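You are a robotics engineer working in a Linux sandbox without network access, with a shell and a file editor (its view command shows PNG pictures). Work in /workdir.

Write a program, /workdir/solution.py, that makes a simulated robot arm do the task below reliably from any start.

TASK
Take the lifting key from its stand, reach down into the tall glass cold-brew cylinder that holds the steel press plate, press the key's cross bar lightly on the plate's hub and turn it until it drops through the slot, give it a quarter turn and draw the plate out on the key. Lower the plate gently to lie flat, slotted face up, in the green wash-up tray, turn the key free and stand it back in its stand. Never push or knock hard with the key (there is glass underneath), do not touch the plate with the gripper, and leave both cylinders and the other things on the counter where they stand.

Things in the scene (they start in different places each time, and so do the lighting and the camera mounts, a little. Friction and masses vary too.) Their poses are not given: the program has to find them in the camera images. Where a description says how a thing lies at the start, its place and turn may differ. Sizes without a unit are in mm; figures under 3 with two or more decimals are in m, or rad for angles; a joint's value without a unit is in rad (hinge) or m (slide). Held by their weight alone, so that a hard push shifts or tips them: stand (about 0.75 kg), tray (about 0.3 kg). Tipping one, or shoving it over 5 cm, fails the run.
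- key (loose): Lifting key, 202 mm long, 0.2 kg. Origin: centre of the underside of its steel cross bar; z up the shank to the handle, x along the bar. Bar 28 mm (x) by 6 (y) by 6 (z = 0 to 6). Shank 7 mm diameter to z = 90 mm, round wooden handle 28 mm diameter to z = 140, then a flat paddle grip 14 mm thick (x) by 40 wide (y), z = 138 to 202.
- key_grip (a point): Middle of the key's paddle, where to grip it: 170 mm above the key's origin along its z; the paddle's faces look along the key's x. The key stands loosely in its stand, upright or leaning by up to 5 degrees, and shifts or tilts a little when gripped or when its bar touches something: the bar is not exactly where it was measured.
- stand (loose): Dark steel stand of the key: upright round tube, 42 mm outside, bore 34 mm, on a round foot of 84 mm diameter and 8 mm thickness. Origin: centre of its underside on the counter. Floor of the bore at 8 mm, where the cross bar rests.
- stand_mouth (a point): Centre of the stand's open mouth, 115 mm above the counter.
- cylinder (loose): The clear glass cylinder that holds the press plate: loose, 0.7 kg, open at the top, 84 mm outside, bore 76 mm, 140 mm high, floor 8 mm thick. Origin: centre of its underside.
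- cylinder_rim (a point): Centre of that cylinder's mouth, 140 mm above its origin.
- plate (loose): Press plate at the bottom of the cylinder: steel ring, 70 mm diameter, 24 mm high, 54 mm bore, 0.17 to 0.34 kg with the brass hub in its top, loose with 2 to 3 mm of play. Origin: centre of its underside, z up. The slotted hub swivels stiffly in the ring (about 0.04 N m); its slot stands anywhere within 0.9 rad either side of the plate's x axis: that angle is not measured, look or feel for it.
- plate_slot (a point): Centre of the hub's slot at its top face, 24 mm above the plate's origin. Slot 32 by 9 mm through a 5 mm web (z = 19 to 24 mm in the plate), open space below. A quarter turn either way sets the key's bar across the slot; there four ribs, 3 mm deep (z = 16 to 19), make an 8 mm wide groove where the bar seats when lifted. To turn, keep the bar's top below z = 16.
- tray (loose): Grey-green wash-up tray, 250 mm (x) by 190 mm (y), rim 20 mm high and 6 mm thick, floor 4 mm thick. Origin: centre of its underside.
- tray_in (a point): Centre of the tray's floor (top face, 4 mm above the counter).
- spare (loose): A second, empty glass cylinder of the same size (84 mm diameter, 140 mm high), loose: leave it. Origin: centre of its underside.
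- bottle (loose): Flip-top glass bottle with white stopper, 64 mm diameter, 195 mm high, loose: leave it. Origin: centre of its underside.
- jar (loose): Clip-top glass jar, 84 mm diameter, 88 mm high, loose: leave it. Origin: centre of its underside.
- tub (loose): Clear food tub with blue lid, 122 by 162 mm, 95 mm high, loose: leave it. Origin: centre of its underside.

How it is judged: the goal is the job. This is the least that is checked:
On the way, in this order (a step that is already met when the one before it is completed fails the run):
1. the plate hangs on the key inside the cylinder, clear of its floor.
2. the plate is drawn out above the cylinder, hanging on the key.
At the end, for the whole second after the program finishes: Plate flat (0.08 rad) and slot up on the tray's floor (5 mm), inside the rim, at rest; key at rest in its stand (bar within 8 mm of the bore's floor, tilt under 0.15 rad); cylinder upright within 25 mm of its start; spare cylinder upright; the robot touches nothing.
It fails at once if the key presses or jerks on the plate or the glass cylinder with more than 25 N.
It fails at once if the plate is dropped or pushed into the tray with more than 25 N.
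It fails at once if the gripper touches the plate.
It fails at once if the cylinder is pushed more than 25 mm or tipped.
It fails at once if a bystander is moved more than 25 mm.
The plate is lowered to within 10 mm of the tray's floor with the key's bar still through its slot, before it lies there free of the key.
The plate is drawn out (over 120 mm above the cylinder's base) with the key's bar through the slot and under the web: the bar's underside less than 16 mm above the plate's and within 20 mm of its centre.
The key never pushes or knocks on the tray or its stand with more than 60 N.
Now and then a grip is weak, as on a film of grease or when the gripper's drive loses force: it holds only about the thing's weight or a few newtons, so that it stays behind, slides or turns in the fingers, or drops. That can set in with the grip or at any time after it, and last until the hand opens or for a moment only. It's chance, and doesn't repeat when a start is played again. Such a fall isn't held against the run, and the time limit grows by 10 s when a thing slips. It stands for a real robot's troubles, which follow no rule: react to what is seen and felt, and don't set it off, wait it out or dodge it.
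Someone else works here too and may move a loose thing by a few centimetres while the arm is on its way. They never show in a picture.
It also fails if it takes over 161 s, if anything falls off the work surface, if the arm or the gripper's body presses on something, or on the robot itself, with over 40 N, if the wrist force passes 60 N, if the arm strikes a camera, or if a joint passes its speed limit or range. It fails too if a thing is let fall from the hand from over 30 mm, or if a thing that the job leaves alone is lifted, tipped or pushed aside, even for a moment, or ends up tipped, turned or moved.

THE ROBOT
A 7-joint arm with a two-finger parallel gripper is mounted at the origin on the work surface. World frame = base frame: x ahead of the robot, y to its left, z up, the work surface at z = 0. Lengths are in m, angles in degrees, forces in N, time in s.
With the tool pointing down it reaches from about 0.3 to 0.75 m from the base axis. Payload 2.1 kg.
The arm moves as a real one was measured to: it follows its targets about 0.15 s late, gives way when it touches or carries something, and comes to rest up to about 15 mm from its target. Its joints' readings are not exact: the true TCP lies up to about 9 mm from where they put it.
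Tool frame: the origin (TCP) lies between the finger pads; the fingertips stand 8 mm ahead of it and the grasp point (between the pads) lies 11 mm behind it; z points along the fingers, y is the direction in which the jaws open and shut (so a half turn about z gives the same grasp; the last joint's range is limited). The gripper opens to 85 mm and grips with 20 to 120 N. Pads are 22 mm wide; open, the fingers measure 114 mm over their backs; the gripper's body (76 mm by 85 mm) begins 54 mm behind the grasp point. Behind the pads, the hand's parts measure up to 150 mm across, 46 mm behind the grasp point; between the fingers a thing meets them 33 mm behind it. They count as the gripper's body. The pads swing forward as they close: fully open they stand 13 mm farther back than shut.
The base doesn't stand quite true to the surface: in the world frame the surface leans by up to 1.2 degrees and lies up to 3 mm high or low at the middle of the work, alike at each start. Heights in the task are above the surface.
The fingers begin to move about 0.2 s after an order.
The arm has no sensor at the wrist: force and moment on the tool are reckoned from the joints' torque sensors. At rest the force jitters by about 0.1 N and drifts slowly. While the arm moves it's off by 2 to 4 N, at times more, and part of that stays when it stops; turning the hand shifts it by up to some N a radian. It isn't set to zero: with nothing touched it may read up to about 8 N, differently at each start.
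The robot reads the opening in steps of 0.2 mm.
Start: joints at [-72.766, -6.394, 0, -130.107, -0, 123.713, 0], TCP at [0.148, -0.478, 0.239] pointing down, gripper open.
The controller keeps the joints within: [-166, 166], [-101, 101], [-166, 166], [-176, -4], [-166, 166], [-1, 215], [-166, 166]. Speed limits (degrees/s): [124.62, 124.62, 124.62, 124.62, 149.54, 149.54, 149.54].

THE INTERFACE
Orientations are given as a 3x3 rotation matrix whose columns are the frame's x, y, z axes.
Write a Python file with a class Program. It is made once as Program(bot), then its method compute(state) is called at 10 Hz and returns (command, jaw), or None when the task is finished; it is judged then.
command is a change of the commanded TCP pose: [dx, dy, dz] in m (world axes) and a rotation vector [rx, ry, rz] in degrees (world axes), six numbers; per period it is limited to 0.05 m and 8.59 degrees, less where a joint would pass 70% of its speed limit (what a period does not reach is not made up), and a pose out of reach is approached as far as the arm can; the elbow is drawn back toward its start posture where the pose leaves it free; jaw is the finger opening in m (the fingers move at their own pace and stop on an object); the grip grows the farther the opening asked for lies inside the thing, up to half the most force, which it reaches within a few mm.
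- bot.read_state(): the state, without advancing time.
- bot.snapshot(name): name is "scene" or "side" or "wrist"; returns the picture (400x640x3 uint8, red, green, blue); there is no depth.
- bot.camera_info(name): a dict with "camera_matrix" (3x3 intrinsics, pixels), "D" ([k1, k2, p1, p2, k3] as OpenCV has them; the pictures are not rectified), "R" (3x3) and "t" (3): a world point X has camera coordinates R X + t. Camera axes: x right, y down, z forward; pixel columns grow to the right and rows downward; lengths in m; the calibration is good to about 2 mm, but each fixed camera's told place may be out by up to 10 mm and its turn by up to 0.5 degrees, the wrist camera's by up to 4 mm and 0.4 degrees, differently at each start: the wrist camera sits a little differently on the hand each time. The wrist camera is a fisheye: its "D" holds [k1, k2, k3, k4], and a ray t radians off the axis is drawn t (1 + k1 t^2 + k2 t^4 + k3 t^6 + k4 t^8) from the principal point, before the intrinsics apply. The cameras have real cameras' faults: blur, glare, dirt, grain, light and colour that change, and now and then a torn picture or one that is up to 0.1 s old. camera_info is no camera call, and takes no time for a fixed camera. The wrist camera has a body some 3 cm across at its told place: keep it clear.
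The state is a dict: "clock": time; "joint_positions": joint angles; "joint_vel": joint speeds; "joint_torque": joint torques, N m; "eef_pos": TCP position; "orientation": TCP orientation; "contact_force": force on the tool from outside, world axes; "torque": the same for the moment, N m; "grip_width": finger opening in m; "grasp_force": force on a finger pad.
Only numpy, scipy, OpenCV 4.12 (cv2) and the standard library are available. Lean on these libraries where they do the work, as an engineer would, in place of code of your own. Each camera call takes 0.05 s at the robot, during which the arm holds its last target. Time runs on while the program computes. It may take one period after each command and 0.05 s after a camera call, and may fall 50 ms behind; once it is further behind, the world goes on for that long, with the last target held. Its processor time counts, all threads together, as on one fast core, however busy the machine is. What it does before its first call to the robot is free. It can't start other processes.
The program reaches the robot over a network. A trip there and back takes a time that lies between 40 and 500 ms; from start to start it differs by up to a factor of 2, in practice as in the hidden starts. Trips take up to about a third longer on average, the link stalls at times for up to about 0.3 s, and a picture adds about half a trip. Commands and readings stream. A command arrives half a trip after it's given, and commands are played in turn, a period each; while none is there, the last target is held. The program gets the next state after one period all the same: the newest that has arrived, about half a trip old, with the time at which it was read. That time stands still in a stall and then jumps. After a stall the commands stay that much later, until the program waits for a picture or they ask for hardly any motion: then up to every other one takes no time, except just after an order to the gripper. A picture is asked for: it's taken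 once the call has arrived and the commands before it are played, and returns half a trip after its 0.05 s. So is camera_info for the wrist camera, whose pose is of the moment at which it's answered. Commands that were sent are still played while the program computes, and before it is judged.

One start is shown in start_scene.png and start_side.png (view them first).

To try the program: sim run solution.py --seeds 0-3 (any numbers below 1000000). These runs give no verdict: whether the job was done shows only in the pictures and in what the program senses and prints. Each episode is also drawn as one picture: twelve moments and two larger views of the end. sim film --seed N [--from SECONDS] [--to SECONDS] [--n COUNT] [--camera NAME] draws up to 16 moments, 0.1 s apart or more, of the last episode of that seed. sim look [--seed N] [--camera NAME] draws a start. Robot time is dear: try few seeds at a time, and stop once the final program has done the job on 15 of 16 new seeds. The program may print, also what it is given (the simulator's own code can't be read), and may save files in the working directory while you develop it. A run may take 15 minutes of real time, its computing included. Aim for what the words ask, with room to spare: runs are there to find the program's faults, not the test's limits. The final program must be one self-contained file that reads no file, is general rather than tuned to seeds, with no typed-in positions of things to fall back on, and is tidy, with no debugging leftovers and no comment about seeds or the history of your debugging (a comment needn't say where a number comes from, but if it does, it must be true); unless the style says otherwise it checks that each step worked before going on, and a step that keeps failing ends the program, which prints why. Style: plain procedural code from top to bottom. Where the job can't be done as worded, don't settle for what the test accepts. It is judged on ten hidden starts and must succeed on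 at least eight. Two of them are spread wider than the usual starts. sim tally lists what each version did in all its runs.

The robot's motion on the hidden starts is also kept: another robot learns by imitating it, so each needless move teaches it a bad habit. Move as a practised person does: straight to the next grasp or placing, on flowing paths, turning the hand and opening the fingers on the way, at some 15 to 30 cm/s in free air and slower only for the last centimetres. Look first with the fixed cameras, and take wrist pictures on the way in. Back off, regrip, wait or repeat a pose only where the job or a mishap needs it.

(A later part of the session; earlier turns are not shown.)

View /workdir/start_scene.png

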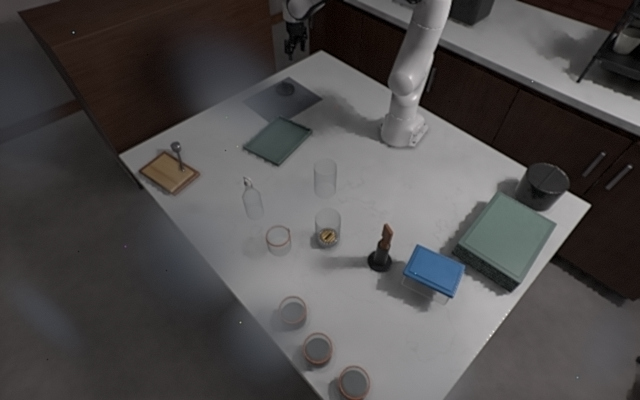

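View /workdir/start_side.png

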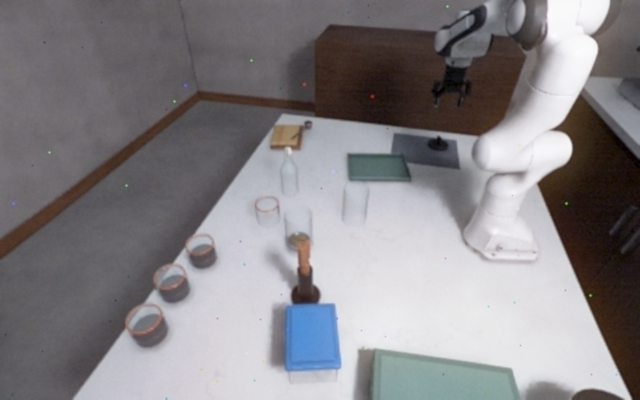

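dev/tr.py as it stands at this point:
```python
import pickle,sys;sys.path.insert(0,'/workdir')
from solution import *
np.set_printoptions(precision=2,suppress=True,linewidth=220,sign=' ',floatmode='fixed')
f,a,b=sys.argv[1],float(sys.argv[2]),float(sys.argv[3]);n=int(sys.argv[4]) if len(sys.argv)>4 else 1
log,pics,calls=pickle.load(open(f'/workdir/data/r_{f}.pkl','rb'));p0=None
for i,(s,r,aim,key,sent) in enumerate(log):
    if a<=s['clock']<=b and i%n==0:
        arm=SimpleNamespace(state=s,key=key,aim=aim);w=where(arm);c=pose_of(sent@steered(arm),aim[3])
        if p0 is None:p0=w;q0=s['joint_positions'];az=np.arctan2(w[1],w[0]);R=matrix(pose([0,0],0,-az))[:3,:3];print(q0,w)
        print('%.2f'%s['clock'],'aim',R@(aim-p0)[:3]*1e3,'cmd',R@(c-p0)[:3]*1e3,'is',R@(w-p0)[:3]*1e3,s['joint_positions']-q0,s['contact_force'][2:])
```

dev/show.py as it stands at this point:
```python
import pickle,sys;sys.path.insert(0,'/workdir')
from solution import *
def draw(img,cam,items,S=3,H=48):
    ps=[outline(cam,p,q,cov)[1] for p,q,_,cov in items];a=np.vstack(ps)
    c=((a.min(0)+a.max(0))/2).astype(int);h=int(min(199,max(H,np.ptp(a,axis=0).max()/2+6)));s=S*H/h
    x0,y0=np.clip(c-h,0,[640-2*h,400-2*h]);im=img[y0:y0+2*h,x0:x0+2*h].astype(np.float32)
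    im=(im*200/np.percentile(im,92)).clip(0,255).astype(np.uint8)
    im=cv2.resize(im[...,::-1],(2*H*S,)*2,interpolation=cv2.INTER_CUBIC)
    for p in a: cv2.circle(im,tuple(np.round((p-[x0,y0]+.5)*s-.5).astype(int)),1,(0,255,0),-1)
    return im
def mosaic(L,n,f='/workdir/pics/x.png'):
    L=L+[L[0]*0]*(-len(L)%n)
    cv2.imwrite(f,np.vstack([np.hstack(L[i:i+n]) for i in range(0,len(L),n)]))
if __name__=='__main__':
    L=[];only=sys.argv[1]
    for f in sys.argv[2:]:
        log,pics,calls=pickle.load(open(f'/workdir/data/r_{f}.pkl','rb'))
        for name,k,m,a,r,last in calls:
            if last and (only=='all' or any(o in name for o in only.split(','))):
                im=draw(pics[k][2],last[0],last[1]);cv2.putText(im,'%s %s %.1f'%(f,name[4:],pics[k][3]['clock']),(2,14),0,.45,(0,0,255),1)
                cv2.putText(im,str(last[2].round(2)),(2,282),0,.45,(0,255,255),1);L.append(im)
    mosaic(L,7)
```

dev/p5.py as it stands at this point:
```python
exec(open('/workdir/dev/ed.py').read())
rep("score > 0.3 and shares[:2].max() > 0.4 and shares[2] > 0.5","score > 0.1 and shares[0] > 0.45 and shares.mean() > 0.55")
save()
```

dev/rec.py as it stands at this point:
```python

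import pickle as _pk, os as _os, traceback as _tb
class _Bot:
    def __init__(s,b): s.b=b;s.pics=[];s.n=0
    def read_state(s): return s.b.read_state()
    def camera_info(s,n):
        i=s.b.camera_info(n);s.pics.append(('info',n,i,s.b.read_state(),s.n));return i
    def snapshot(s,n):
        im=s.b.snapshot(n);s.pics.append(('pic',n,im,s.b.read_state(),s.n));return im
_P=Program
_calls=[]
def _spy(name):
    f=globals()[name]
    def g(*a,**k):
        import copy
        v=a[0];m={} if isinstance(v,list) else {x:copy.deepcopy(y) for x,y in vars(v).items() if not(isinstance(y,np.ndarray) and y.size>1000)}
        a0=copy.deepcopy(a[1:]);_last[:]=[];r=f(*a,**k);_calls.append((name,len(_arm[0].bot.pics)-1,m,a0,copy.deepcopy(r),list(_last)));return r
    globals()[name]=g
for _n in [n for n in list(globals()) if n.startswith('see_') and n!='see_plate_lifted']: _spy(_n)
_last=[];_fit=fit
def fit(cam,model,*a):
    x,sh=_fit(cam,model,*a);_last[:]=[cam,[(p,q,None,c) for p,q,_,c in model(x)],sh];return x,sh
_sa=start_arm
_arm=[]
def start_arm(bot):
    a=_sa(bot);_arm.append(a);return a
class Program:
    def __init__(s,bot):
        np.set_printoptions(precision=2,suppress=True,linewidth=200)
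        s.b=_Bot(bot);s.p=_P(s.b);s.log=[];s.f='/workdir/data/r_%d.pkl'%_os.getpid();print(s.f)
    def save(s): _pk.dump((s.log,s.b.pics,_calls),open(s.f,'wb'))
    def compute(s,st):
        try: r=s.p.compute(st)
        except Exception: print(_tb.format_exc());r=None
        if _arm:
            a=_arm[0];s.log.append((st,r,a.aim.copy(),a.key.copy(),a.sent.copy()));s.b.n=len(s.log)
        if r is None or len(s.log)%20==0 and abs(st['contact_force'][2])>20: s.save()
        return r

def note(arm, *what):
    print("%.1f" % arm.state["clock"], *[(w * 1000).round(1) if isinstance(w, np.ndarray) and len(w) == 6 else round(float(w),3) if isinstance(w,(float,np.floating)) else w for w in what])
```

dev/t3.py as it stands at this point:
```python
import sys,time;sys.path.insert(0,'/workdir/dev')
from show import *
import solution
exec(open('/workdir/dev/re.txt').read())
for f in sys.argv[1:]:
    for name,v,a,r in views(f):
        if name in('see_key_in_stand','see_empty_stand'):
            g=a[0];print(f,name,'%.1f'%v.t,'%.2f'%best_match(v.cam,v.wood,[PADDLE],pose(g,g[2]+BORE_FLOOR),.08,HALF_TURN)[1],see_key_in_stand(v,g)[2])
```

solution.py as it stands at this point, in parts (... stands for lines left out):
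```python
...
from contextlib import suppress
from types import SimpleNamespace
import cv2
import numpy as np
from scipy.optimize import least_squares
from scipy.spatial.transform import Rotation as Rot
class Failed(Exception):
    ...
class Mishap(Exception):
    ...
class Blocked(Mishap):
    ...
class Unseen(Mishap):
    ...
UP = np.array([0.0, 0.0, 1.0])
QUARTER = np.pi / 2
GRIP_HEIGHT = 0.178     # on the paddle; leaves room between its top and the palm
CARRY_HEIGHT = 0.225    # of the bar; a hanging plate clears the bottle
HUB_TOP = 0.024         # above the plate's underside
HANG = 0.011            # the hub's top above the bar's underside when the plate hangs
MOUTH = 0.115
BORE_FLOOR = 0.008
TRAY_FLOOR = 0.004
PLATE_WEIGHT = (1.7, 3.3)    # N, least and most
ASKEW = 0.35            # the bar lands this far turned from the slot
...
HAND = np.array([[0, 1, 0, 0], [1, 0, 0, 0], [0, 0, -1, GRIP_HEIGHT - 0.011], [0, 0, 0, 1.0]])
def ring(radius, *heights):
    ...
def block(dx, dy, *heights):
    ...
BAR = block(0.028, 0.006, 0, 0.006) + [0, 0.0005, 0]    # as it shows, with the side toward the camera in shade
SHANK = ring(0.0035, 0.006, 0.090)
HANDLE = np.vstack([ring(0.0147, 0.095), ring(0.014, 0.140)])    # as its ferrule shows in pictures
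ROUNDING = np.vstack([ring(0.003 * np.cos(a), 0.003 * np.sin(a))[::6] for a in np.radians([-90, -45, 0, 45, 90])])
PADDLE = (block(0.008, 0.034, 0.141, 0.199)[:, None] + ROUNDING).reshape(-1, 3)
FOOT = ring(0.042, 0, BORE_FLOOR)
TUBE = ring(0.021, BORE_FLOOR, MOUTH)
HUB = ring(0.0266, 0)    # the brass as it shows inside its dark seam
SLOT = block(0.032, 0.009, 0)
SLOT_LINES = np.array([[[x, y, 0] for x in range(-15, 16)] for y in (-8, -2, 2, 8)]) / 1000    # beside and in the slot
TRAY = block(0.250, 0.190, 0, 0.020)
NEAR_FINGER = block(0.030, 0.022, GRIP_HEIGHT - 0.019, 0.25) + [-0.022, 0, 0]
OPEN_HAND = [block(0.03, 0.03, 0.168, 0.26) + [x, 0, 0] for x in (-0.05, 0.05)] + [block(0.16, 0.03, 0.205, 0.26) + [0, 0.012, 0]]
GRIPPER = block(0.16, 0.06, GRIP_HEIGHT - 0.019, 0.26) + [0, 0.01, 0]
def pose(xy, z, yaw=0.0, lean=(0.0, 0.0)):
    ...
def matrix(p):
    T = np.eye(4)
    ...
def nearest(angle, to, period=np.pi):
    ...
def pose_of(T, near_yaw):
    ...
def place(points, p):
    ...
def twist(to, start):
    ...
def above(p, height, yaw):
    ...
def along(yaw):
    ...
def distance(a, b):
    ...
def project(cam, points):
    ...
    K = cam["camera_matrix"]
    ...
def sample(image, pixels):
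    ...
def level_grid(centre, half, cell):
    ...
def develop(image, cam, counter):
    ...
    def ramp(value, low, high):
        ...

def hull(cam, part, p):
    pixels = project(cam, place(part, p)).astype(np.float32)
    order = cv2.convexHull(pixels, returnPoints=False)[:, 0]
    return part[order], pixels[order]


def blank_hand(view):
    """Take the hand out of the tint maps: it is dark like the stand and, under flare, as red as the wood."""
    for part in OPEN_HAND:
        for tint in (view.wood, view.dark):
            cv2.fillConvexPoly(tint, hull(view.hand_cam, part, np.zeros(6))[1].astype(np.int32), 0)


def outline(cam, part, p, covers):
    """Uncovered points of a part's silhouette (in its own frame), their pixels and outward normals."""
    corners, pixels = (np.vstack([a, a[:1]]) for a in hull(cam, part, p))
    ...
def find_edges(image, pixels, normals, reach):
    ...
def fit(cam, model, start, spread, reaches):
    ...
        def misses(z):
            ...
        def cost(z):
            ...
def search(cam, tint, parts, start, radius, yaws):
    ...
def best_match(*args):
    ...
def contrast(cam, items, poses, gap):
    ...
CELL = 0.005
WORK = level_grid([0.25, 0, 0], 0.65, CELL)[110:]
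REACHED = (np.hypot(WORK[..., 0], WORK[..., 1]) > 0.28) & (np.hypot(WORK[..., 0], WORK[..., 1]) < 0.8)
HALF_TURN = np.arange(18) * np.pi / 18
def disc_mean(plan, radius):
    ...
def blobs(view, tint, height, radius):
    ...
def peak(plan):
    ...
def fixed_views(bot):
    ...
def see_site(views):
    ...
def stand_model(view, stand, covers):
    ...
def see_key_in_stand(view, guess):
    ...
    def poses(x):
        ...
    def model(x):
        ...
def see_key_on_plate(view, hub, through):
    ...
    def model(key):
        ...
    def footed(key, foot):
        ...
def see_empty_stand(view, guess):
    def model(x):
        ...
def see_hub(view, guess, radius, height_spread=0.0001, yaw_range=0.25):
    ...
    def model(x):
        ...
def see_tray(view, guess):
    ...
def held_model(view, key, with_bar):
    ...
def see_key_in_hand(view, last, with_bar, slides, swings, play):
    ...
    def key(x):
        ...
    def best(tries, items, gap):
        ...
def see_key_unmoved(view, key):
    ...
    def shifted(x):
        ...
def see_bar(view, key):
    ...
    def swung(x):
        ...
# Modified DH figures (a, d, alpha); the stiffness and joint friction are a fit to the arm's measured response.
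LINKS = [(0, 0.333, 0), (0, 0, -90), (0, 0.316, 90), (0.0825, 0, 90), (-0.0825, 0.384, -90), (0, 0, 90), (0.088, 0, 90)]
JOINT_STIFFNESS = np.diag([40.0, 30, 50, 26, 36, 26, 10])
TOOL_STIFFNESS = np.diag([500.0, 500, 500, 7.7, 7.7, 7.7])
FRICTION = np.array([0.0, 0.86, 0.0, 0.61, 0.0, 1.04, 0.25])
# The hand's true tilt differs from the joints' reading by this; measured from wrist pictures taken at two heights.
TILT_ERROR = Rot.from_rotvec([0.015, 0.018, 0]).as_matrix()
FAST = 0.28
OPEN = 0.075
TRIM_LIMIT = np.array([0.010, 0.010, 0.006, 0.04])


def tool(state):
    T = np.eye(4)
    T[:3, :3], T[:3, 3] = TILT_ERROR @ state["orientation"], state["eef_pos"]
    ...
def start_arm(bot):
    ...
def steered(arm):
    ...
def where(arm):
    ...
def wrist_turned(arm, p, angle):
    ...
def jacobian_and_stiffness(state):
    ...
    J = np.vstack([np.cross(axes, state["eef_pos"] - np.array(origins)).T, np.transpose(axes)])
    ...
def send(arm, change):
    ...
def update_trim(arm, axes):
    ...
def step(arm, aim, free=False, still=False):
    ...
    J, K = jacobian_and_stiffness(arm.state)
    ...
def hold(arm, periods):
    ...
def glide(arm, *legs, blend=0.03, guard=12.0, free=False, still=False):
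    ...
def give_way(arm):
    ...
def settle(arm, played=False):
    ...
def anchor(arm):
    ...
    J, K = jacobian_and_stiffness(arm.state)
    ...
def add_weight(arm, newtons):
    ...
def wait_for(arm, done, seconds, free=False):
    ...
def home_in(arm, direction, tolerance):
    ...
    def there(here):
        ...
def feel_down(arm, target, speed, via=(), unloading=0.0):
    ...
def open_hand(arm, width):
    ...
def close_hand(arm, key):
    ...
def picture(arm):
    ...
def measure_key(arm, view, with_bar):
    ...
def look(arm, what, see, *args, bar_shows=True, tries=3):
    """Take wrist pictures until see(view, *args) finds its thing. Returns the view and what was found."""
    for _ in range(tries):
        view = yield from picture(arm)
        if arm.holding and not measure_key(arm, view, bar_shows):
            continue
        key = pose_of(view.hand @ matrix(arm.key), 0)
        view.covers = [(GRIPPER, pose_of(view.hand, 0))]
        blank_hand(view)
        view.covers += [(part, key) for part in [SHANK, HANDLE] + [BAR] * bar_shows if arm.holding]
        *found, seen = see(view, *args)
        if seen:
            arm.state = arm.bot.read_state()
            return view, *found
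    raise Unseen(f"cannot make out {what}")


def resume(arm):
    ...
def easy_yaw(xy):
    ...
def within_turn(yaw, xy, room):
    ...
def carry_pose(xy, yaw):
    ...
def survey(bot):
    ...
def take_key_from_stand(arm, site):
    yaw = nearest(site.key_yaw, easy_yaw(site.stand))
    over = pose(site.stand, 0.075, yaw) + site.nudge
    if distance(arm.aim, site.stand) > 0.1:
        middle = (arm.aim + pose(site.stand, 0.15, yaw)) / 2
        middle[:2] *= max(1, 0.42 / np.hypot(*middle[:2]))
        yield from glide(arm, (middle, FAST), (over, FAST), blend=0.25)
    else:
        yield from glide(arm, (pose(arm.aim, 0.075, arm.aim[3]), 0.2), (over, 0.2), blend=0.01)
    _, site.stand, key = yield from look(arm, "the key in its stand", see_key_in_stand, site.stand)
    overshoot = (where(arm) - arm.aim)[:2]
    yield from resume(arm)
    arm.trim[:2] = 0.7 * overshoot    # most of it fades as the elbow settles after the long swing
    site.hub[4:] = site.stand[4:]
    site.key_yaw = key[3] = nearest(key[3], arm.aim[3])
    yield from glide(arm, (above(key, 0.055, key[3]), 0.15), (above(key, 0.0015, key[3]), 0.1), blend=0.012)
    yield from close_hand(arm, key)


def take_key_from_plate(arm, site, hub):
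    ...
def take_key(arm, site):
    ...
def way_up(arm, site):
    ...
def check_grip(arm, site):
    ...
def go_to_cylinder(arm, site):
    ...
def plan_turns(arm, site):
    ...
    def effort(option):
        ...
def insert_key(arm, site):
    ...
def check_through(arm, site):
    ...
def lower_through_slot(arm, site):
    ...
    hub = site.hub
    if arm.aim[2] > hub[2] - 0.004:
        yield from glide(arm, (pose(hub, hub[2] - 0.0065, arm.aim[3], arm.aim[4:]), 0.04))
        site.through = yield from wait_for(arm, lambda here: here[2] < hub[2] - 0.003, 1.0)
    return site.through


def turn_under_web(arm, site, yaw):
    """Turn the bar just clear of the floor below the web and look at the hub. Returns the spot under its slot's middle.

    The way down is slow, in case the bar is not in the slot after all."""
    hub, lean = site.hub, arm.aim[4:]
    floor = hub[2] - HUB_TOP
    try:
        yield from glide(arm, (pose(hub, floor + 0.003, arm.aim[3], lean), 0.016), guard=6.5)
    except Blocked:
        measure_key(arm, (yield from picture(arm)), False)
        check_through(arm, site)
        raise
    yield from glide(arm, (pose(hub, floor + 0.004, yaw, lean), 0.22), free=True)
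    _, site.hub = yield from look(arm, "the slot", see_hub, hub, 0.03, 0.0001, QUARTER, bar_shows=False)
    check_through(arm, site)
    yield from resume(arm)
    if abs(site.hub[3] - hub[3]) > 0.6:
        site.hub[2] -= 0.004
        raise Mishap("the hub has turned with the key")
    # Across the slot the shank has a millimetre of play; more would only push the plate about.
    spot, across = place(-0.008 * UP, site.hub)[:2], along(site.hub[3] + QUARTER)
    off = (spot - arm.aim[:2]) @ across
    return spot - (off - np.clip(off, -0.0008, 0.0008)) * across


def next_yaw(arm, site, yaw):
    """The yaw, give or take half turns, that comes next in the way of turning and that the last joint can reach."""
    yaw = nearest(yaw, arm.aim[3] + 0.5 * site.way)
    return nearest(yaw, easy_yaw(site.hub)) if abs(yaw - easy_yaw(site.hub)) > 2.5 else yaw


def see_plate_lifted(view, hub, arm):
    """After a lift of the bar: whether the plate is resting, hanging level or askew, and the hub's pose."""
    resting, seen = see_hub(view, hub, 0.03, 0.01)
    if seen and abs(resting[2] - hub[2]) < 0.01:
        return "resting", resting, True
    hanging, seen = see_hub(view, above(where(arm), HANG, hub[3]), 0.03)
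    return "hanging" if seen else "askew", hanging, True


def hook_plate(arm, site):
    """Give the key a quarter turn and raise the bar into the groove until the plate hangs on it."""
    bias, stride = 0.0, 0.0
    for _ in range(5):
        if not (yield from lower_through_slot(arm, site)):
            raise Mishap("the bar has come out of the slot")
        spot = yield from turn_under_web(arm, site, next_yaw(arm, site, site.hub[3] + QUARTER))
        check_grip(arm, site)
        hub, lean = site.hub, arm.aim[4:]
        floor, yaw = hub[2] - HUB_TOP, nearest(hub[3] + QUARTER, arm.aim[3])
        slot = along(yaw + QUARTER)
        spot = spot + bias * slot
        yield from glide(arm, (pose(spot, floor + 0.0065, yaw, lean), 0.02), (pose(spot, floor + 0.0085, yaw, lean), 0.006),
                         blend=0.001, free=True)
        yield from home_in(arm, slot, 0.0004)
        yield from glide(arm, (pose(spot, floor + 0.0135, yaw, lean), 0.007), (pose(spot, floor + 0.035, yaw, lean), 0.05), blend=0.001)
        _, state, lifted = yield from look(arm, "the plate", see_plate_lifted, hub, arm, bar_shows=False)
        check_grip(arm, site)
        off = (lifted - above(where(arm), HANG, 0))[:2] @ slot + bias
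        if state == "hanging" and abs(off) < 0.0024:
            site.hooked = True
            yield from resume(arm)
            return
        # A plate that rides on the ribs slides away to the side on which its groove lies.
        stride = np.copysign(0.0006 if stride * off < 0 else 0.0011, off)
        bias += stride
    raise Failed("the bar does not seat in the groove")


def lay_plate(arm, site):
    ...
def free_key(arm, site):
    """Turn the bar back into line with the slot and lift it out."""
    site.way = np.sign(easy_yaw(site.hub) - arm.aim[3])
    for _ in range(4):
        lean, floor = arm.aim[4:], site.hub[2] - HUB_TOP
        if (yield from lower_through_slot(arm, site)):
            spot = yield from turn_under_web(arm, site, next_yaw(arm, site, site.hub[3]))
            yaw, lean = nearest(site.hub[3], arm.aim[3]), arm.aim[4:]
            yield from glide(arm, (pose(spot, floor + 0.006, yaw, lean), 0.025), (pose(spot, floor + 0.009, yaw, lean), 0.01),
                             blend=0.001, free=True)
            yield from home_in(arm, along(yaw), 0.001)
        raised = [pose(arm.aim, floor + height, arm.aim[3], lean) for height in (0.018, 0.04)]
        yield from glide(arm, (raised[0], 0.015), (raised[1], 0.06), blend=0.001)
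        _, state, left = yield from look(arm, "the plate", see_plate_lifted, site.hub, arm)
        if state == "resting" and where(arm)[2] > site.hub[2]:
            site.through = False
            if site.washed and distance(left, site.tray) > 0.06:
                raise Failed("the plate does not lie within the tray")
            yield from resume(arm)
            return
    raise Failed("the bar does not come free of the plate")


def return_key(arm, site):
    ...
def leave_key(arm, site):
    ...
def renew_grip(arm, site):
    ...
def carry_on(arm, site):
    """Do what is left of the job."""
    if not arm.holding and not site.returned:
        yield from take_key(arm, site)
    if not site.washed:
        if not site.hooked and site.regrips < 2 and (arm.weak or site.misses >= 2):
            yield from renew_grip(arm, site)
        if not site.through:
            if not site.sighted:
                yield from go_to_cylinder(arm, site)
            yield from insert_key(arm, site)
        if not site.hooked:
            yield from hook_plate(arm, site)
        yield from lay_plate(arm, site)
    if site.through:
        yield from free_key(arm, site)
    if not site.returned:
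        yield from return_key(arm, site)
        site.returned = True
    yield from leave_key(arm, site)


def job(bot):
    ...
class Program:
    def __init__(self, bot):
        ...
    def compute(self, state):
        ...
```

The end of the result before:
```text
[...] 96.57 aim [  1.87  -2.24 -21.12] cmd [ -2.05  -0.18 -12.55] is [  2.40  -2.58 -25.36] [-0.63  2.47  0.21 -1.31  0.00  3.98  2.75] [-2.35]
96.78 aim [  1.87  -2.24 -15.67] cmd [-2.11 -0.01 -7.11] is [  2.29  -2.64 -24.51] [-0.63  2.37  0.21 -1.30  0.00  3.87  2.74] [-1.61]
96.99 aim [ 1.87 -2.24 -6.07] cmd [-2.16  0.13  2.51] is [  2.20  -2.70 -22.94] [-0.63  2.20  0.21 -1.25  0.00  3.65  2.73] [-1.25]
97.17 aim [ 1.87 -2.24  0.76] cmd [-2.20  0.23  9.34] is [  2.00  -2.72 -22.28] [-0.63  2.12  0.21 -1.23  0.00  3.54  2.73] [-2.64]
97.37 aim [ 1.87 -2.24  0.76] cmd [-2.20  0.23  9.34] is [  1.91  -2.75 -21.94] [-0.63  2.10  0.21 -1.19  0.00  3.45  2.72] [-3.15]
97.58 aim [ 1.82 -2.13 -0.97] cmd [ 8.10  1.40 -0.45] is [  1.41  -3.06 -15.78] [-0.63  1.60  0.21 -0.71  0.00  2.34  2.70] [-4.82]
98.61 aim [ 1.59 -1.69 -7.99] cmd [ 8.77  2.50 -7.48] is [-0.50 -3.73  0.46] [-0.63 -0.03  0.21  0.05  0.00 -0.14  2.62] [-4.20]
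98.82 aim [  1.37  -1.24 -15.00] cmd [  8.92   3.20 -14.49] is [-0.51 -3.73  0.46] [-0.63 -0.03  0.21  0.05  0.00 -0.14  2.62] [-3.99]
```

```bash
cd /workdir && cp dev/src.py dev/src_v15.py && cat > /tmp/p.py <<'EOF'
exec(open('/workdir/dev/ed.py').read())
func('see_hub','''
def hub_model(view, hub):
    return [(HUB, hub, view.yellow, view.covers), (SLOT, hub, -view.yellow, view.covers)]


def see_hub(view, guess, radius, height_spread=0.0001, yaw_range=0.25):
    """Pose of the slot's centre (x along the slot), and whether it matches the picture."""
    def model(x):
        return hub_model(view, np.r_[x, guess[4:]])

    def slot_contrast(p):
        return sample(view.yellow, project(view.cam, place(SLOT_LINES, p))).sum(axis=1) @ [1, -1, -1, 1]

    hub, score = best_match(view.cam, view.brass, [HUB], pose(guess, guess[2]), radius, [guess[3]])
    x, _ = fit(view.cam, lambda x: model(x)[:1], hub[:4], [0.005, 0.005, height_spread, 1], (4, 2))
    x[3] = max((pose(x, x[2], yaw) for yaw in guess[3] + np.arange(-yaw_range, yaw_range, 0.04)), key=slot_contrast)[3]
    x, shares = fit(view.cam, model, x, [0.005, 0.005, height_spread, 0.2], (2, 2))
    return np.r_[x, guess[4:]], score > 0.1 and shares[0] > 0.7 and shares[1] > 0.55


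def see_plate(view, expected, height_spread):
    """Whether the plate is "level" or "askew" at the expected height, or "elsewhere"; and the hub's pose."""
    hub, seen = see_hub(view, expected, 0.03, height_spread)
    tilted, shares = fit(view.cam, lambda p: hub_model(view, p), hub, [0.005, 0.005, 0.002, 0.1, 0.2, 0.2], (3, 2, 2))
    if shares[0] < 0.75 or abs(hub[2] - expected[2]) > 0.01:
        return "elsewhere", hub
    return "level" if seen and np.hypot(*(tilted - hub)[4:]) < 0.15 else "askew", hub


def see_plate_hanging(view, slot_yaw):
    """How the plate hangs on the key, its hub's pose and offset from the bar, and whether it shows."""
    expected = above(view.key, HANG, slot_yaw)
    lie, hub = see_plate(view, expected, 0.0001)
    return lie, (hub - expected)[:2], lie != "elsewhere" or see_hub(view, expected, 0.04, 0.02)[1]


def see_plate_left(view, hub):
    """How the plate lies where it was left, its hub's pose, and whether it shows there or on the key."""
    lie, left = see_plate(view, hub, 0.01)
    return lie, left, lie != "elsewhere" or see_plate_hanging(view, hub[3])[2]
''')
rep('''"""How the plate hangs on the key, its hub's pose and offset from the bar, and whether it shows."""''','''"""How the plate hangs on the key, its level offset from the bar, and whether it shows there or below."""''')
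rep('''        key = pose_of(view.hand @ matrix(arm.key), 0)
        view.covers = [(GRIPPER, pose_of(view.hand, 0))]
        blank_hand(view)
        view.covers += [(part, key) for part in [SHANK, HANDLE] + [BAR] * bar_shows if arm.holding]
''','''        blank_hand(view)
        view.key = pose_of(view.hand @ matrix(arm.key), 0)
        view.covers = [(GRIPPER, pose_of(view.hand, 0))]
        view.covers += [(part, view.key) for part in [SHANK, HANDLE] + [BAR] * bar_shows if arm.holding]
''')
func('turn_under_web','''
def turn_under_web(arm, site, yaw):
    """Turn the bar just clear of the floor below the web, and look at the slot.

    The way down is slow, in case the bar is not in the slot after all."""
    hub, lean = site.hub, arm.aim[4:]
    floor = hub[2] - HUB_TOP
    try:
        yield from glide(arm, (pose(hub, floor + 0.003, arm.aim[3], lean), 0.016), guard=6.5)
    except Blocked:
        measure_key(arm, (yield from picture(arm)), False)
        check_through(arm, site)
        raise
    yield from glide(arm, (pose(hub, floor + 0.004, yaw, lean), 0.22), free=True)
    yield from look_at_slot(arm, site)
    if abs(site.hub[3] - hub[3]) > 0.6:
        site.hub[2] -= 0.004
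        raise Mishap("the hub has turned with the key")


def look_at_slot(arm, site):
    _, site.hub = yield from look(arm, "the slot", see_hub, site.hub, 0.03, 0.0001, QUARTER, bar_shows=False)
    check_through(arm, site)
    yield from resume(arm)
    note(arm, "miss along/across", (site.hub - arm.aim)[:2] @ along(site.hub[3]) * 1000, (site.hub - arm.aim)[:2] @ along(site.hub[3] + QUARTER) * 1000, np.degrees(site.hub - arm.aim)[3])


def under_slot(site):
    return place(-0.008 * UP, site.hub)[:2]
''')
import re
m=re.search(r'^def see_plate_lifted.*?\n\n\n',s,re.S|re.M); s=s[:m.start()]+s[m.end():]
func('hook_plate','''
def line_up(arm, site, bias, heights):
    """Bring the bar under the groove, still rising but short of the ribs. Returns the pose aimed at."""
    floor, yaw, lean = site.hub[2] - HUB_TOP, nearest(site.hub[3] + QUARTER, arm.aim[3]), arm.aim[4:]
    slot = along(yaw + QUARTER)
    legs = [(pose(under_slot(site) + bias * slot, floor + z, yaw, lean), speed) for z, speed in zip(heights, (0.02, 0.006))]
    yield from glide(arm, *legs, blend=0.001, free=True)
    yield from home_in(arm, slot, 0.0004)
    note(arm, "homed", where(arm) - arm.aim, bias * 1000)
    return legs[-1][0]


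def hook_plate(arm, site):
    """Give the key a quarter turn and raise the bar into the groove until the plate hangs level on it."""
    bias, stride = 0.0, 0.0
    for attempt in range(5):
        if not (yield from lower_through_slot(arm, site)):
            raise Mishap("the bar has come out of the slot")
        yield from turn_under_web(arm, site, next_yaw(arm, site, site.hub[3] + QUARTER))
        check_grip(arm, site)
        # A shank that bears on the slot's side may drag the plate along, so it takes a second look.
        if attempt or abs((under_slot(site) - arm.aim[:2]) @ along(site.hub[3] + QUARTER)) > 0.0015:
            yield from line_up(arm, site, bias, (0.0055, 0.0065))
            yield from look_at_slot(arm, site)
        start = yield from line_up(arm, site, bias, (0.007, 0.0085))
        yield from glide(arm, (start + pose([0, 0], 0.005), 0.007), (start + pose([0, 0], 0.0265), 0.05), blend=0.001)
        _, lie, offset = yield from look(arm, "the plate", see_plate_hanging, site.hub[3], bar_shows=False)
        check_grip(arm, site)
        off = offset @ along(start[3] + QUARTER) + bias
        note(arm, "off", off * 1000)
        if lie == "level" and abs(off) < 0.0024:
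            site.hooked = True
            yield from resume(arm)
            return
        if lie != "elsewhere":
            # A plate that rides on the ribs slides away to the side on which its groove lies.
            stride = np.copysign(0.0006 if stride * off < 0 else 0.0011, off)
            bias += stride
    raise Failed("the bar does not seat in the groove")
''')
rep('''            spot = yield from turn_under_web(arm, site, next_yaw(arm, site, site.hub[3]))
            yaw, lean = nearest(site.hub[3], arm.aim[3]), arm.aim[4:]
''','''            yield from turn_under_web(arm, site, next_yaw(arm, site, site.hub[3]))
            yaw, lean = nearest(site.hub[3], arm.aim[3]), arm.aim[4:]
            # Across the slot the shank has a millimetre of play; more would only push the plate about.
            off = (under_slot(site) - arm.aim[:2]) @ along(yaw + QUARTER)
            spot = under_slot(site) - (off - np.clip(off, -0.001, 0.001)) * along(yaw + QUARTER)
''')
rep('''        _, state, left = yield from look(arm, "the plate", see_plate_lifted, site.hub, arm)
        if state == "resting" and where''','''        _, lie, left = yield from look(arm, "the plate", see_plate_left, site.hub)
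        if lie == "level" and where''')
rep('''    if distance(arm.aim, site.stand) > 0.1:
        middle''','''    from_afar = distance(arm.aim, site.stand) > 0.1
    if from_afar:
        middle''')
rep("arm.trim[:2] = 0.7 * overshoot ","arm.trim[:2] = 0.7 * overshoot * from_afar ")
rep("    site.hub[4:] = site.stand[4:]\n","    site.hub[4:] = (site.stand[4:] + COUNTER_LEAN) / 2\n")
rep("FAST = 0.28\n","COUNTER_LEAN = np.array([0.007, -0.019])    # the mean of many wrist pictures of the stand\nFAST = 0.28\n")
save()
EOF
python3 /tmp/p.py; sed -i "s/and n!='see_plate_lifted'/and not n.startswith('see_plate')/" dev/rec.py; python3 dev/tr.py 7393 50 56 2 | cut -c1-170
```

```text
[  38.63   20.26    1.19 -102.75   -2.61  121.72   92.24] [ 0.49  0.39  0.02 -2.46 -0.02  0.01]
50.00 aim [ -0.91   0.33 -13.25] cmd [  8.99   0.71 -10.34] is [ 0.00  0.00  0.00] [ 0.00  0.00  0.00  0.00  0.00  0.00  0.00] [ 3.12]
50.23 aim [ -0.91   0.33 -13.25] cmd [  8.85   0.88 -10.36] is [ 0.01 -0.22 -3.09] [ 0.07  0.06 -0.09 -0.41 -0.00  0.59  0.00] [ 0.40]
50.42 aim [ -0.91   0.33 -13.25] cmd [  8.70   0.92 -10.38] is [  0.28  -0.14 -10.01] [ 0.13  0.51 -0.16 -0.83 -0.00  1.51 -0.00] [-0.37]
50.62 aim [ -0.91   0.33 -13.25] cmd [  8.70   0.92 -10.38] is [  0.30  -0.14 -10.45] [ 0.18  0.55 -0.22 -0.83 -0.00  1.54  0.00] [-0.35]
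50.83 aim [ -0.91   0.33 -13.25] cmd [  8.70   0.92 -10.38] is [  0.31  -0.13 -10.45] [ 0.25  0.55 -0.27 -0.83 -0.00  1.54  0.00] [ 0.07]
51.02 aim [ -0.91   0.33 -13.25] cmd [  8.70   0.92 -10.38] is [  0.31  -0.15 -10.45] [ 0.31  0.55 -0.33 -0.83 -0.00  1.54  0.00] [ 0.19]
51.21 aim [ -0.91   0.33 -13.25] cmd [  8.70   0.92 -10.38] is [ -0.02  -0.21 -10.73] [ 0.35  0.56 -0.37 -0.87 -0.00  1.55  0.00] [ 1.18]
51.42 aim [ 0.61  5.37 -4.20] cmd [-0.28  5.97  3.59] is [  0.61   5.42 -12.90] [ 0.41  0.55 -0.41 -0.87 -0.00  1.55  0.00] [ 1.54]
51.61 aim [  0.61   5.37  21.90] cmd [-0.29  6.01 29.67] is [  0.61   5.28 -12.90] [ 0.45  0.55 -0.46 -0.87 -0.00  1.55  0.00] [ 1.09]
51.79 aim [  0.60   4.90  47.53] cmd [-0.31  5.56 55.28] is [  0.61   5.20 -12.90] [ 0.48  0.55 -0.49 -0.87 -0.00  1.55  0.00] [ 0.94]
52.02 aim [  0.58   1.74  53.08] cmd [-0.36  2.49 60.51] is [  1.64   5.21 -11.97] [ 0.51  0.54 -0.52 -0.76 -0.00  1.54  0.00] [ 0.45]
52.21 aim [  0.58   1.74  53.08] cmd [-0.36  2.49 60.51] is [ 6.01  4.79  1.47] [ 0.51  0.02 -0.52  0.48 -0.00  0.08 -0.05] [-0.85]
52.40 aim [  0.58   1.74  53.08] cmd [-0.36  2.49 60.51] is [  7.78   2.97  29.51] [ 0.51 -2.01 -0.61  1.64  0.00 -2.55 -0.29] [ 0.01]
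53.57 aim [ 2.73 -0.84 53.49] cmd [  9.18   1.58  52.21] is [ 3.04 -3.12 59.12] [ 0.51 -4.79 -1.06  2.01 -0.00 -5.31 -0.91] [-1.19]
53.77 aim [  2.45   2.43  37.56] cmd [  8.84   4.82  36.31] is [ 3.04 -3.12 59.12] [ 0.51 -4.79 -1.06  2.01 -0.00 -5.31 -0.91] [-1.29]
53.97 aim [  3.04   1.52  18.35] cmd [ 11.12   3.89  13.08] is [ 3.04 -3.11 59.12] [ 0.51 -4.79 -1.06  2.01 -0.00 -5.31 -0.91] [-1.24]
54.17 aim [ 3.70  0.31 -1.04] cmd [11.91  3.00 -6.32] is [ 2.58 -3.41 55.32] [ 0.51 -4.79 -1.10  1.42 -0.00 -4.65 -0.66] [-0.48]
54.37 aim [ 3.99 -0.23 -9.65] cmd [ 11.86   1.17 -14.97] is [  2.83   6.01  40.96] [ 1.39 -4.85 -1.10 -1.01 -0.17 -1.64  2.34] [-0.30]
54.52 aim [ 3.99 -0.23 -9.65] cmd [ 11.86   1.17 -14.97] is [  0.22  11.90  26.29] [ 2.31 -4.88 -1.10 -3.40 -1.04  1.04  4.94] [ 1.72]
54.77 aim [ 3.99 -0.23 -9.65] cmd [ 11.86   1.17 -14.97] is [-1.54  6.72  4.67] [ 2.34 -4.06 -1.54 -5.66 -1.28  4.33  5.40] [ 1.15]
54.96 aim [ 3.99 -0.23 -9.65] cmd [ 11.86   1.17 -14.97] is [ -0.36   6.49 -11.61] [ 2.34 -2.79 -1.62 -6.39 -1.29  6.39  5.40] [ 1.34]
55.17 aim [ 3.99 -0.23 -9.65] cmd [ 11.86   1.17 -14.97] is [  1.28   4.85 -16.00] [ 2.34 -2.38 -1.79 -6.53 -1.29  7.11  5.40] [ 0.88]
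55.36 aim [ 3.99 -0.23 -9.65] cmd [ 11.86   1.17 -14.97] is [  1.72   4.74 -15.90] [ 2.34 -2.38 -1.80 -6.53 -1.29  7.16  5.40] [ 0.29]
55.56 aim [ 3.99 -0.23 -9.65] cmd [ 11.86   1.17 -14.97] is [  1.75   4.75 -15.89] [ 2.34 -2.38 -1.80 -6.53 -1.29  7.17  5.40] [ 0.46]
55.77 aim [ 1.41  4.78 -2.33] cmd [ 1.63  0.72  5.66] is [  1.12   4.84 -11.17] [ 2.34 -2.38 -1.80 -6.53 -1.29  7.20  5.40] [ 2.05]
55.98 aim [  1.97   4.66  17.28] cmd [  2.17   0.59  25.26] is [  1.13   4.85 -11.16] [ 2.34 -2.38 -1.80 -6.53 -1.30  7.20  5.40] [ 1.73]
```

```bash
cd /workdir && export OMP_NUM_THREADS=1; grep -v '^ *note(' dev/src.py > solution.py; cat > dev/t13.py <<'EOF'
import sys,time;sys.path.insert(0,'/workdir/dev')
from show import *
exec(open('/workdir/dev/re.txt').read())
np.set_printoptions(precision=2,suppress=True,linewidth=200)
for f in sys.argv[1:]:
    seen=set()
    for name,v,a,r in views(f):
        if name=='see_hub' and len(a)==3 and a[2]==0.01 and v.t not in seen:
            seen.add(v.t);v.key=v.covers[1][1];hub=a[0];bar=len(v.covers)==4;t=time.process_time()
            o=see_plate_left(v,hub) if bar else see_plate_hanging(v,hub[3])
            print(f,'%.1f'%v.t,'FREE' if bar else 'hook',o[0],(o[1]-hub)[:3]*1e3 if bar else round(o[1]@along(v.key[3]+QUARTER)*1e3,1),o[2],'%.2f'%(time.process_time()-t))
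EOF
python3 dev/t13.py $(ls -t data | head -20 | sed 's/r_//;s/.pkl//')
```

```text
7393 31.9 hook level -0.2 True 0.15
7393 41.7 FREE level [-1.05  0.02  3.97] True 0.11
7393 73.6 hook askew 3.8 True 0.13
7393 82.9 hook askew -5.0 True 0.14
7393 90.6 hook askew -3.9 True 0.13
7393 98.3 hook askew -2.5 True 0.12
7393 106.3 hook askew -2.3 True 0.11
7398 33.1 hook level 0.2 True 0.12
7398 49.4 FREE level [-0.43 -0.17  2.06] True 0.11
7396 30.3 hook level -0.9 True 0.13
7396 46.3 FREE level [-0.28  0.19 -2.35] True 0.13
7394 30.3 hook level 0.8 True 0.11
7394 46.1 FREE level [-1.46  0.07  1.43] True 0.12
32579 30.3 hook level -0.7 True 0.11
32579 51.9 hook askew 4.3 True 0.12
32581 33.1 hook level -1.4 True 0.11
32581 46.2 hook elsewhere 12.3 False 0.19
32581 56.1 hook elsewhere 12.2 False 0.18
32581 66.0 hook askew 1.0 True 0.13
32581 74.1 hook level -2.7 True 0.10
32581 89.9 FREE level [-2.82  4.17  8.69] True 0.11
32578 30.6 hook level 0.6 True 0.11
32578 43.5 hook elsewhere 13.4 False 0.18
32578 53.5 hook elsewhere 14.7 False 0.17
32578 62.8 hook level -2.3 True 0.10
32578 81.2 FREE askew [-6.56  1.03  2.96] True 0.13
32577 31.3 hook level 0.6 True 0.11
32577 45.3 hook elsewhere 15.5 False 0.18
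32577 53.5 hook level -1.6 True 0.11
32577 69.3 FREE level [-3.    1.95  0.96] True 0.12
26189 33.7 hook level -0.5 True 0.12
26189 48.2 hook elsewhere 14.4 False 0.20
26189 56.5 hook elsewhere 14.7 False 0.17
26189 64.4 hook elsewhere 14.7 False 0.17
26189 72.4 hook level -2.1 True 0.11
26189 89.0 FREE level [-0.28 -1.44  0.33] True 0.13
26194 29.8 hook level -0.2 True 0.11
26194 44.4 hook elsewhere 14.9 False 0.19
26194 52.6 hook elsewhere 14.4 False 0.19
26194 62.0 hook askew 8.4 True 0.13
26194 71.1 hook level -2.3 True 0.13
26194 86.0 FREE level [-3.74  0.59  1.33] True 0.13
26190 28.8 hook level 0.7 True 0.12
26190 42.2 hook elsewhere 15.3 False 0.19
26190 49.7 hook elsewhere 15.8 False 0.18
26190 57.3 hook level -1.6 True 0.11
26190 75.1 FREE level [-3.69 -0.94  2.06] True 0.12
26195 32.1 hook level -0.9 True 0.12
26195 45.0 hook elsewhere 13.3 False 0.20
26195 55.2 hook elsewhere 13.2 False 0.19
26195 64.9 hook elsewhere 14.0 False 0.18
26195 74.8 hook elsewhere 13.6 False 0.18
17337 28.1 hook elsewhere 17.0 False 0.22
17337 35.9 hook level -0.8 True 0.12
17337 54.1 FREE level [-2.15 -0.59  2.83] True 0.12
17339 31.0 hook level 0.4 True 0.13
17339 49.1 hook level -0.4 True 0.15
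17339 62.8 FREE level [-2.76  2.83  4.51] True 0.12
12401 28.4 hook elsewhere 17.3 False 0.17
12401 36.3 hook level -0.6 True 0.11
12398 41.4 hook level 0.5 True 0.11
12398 56.0 FREE level [-1.82  0.45  5.22] True 0.12
```

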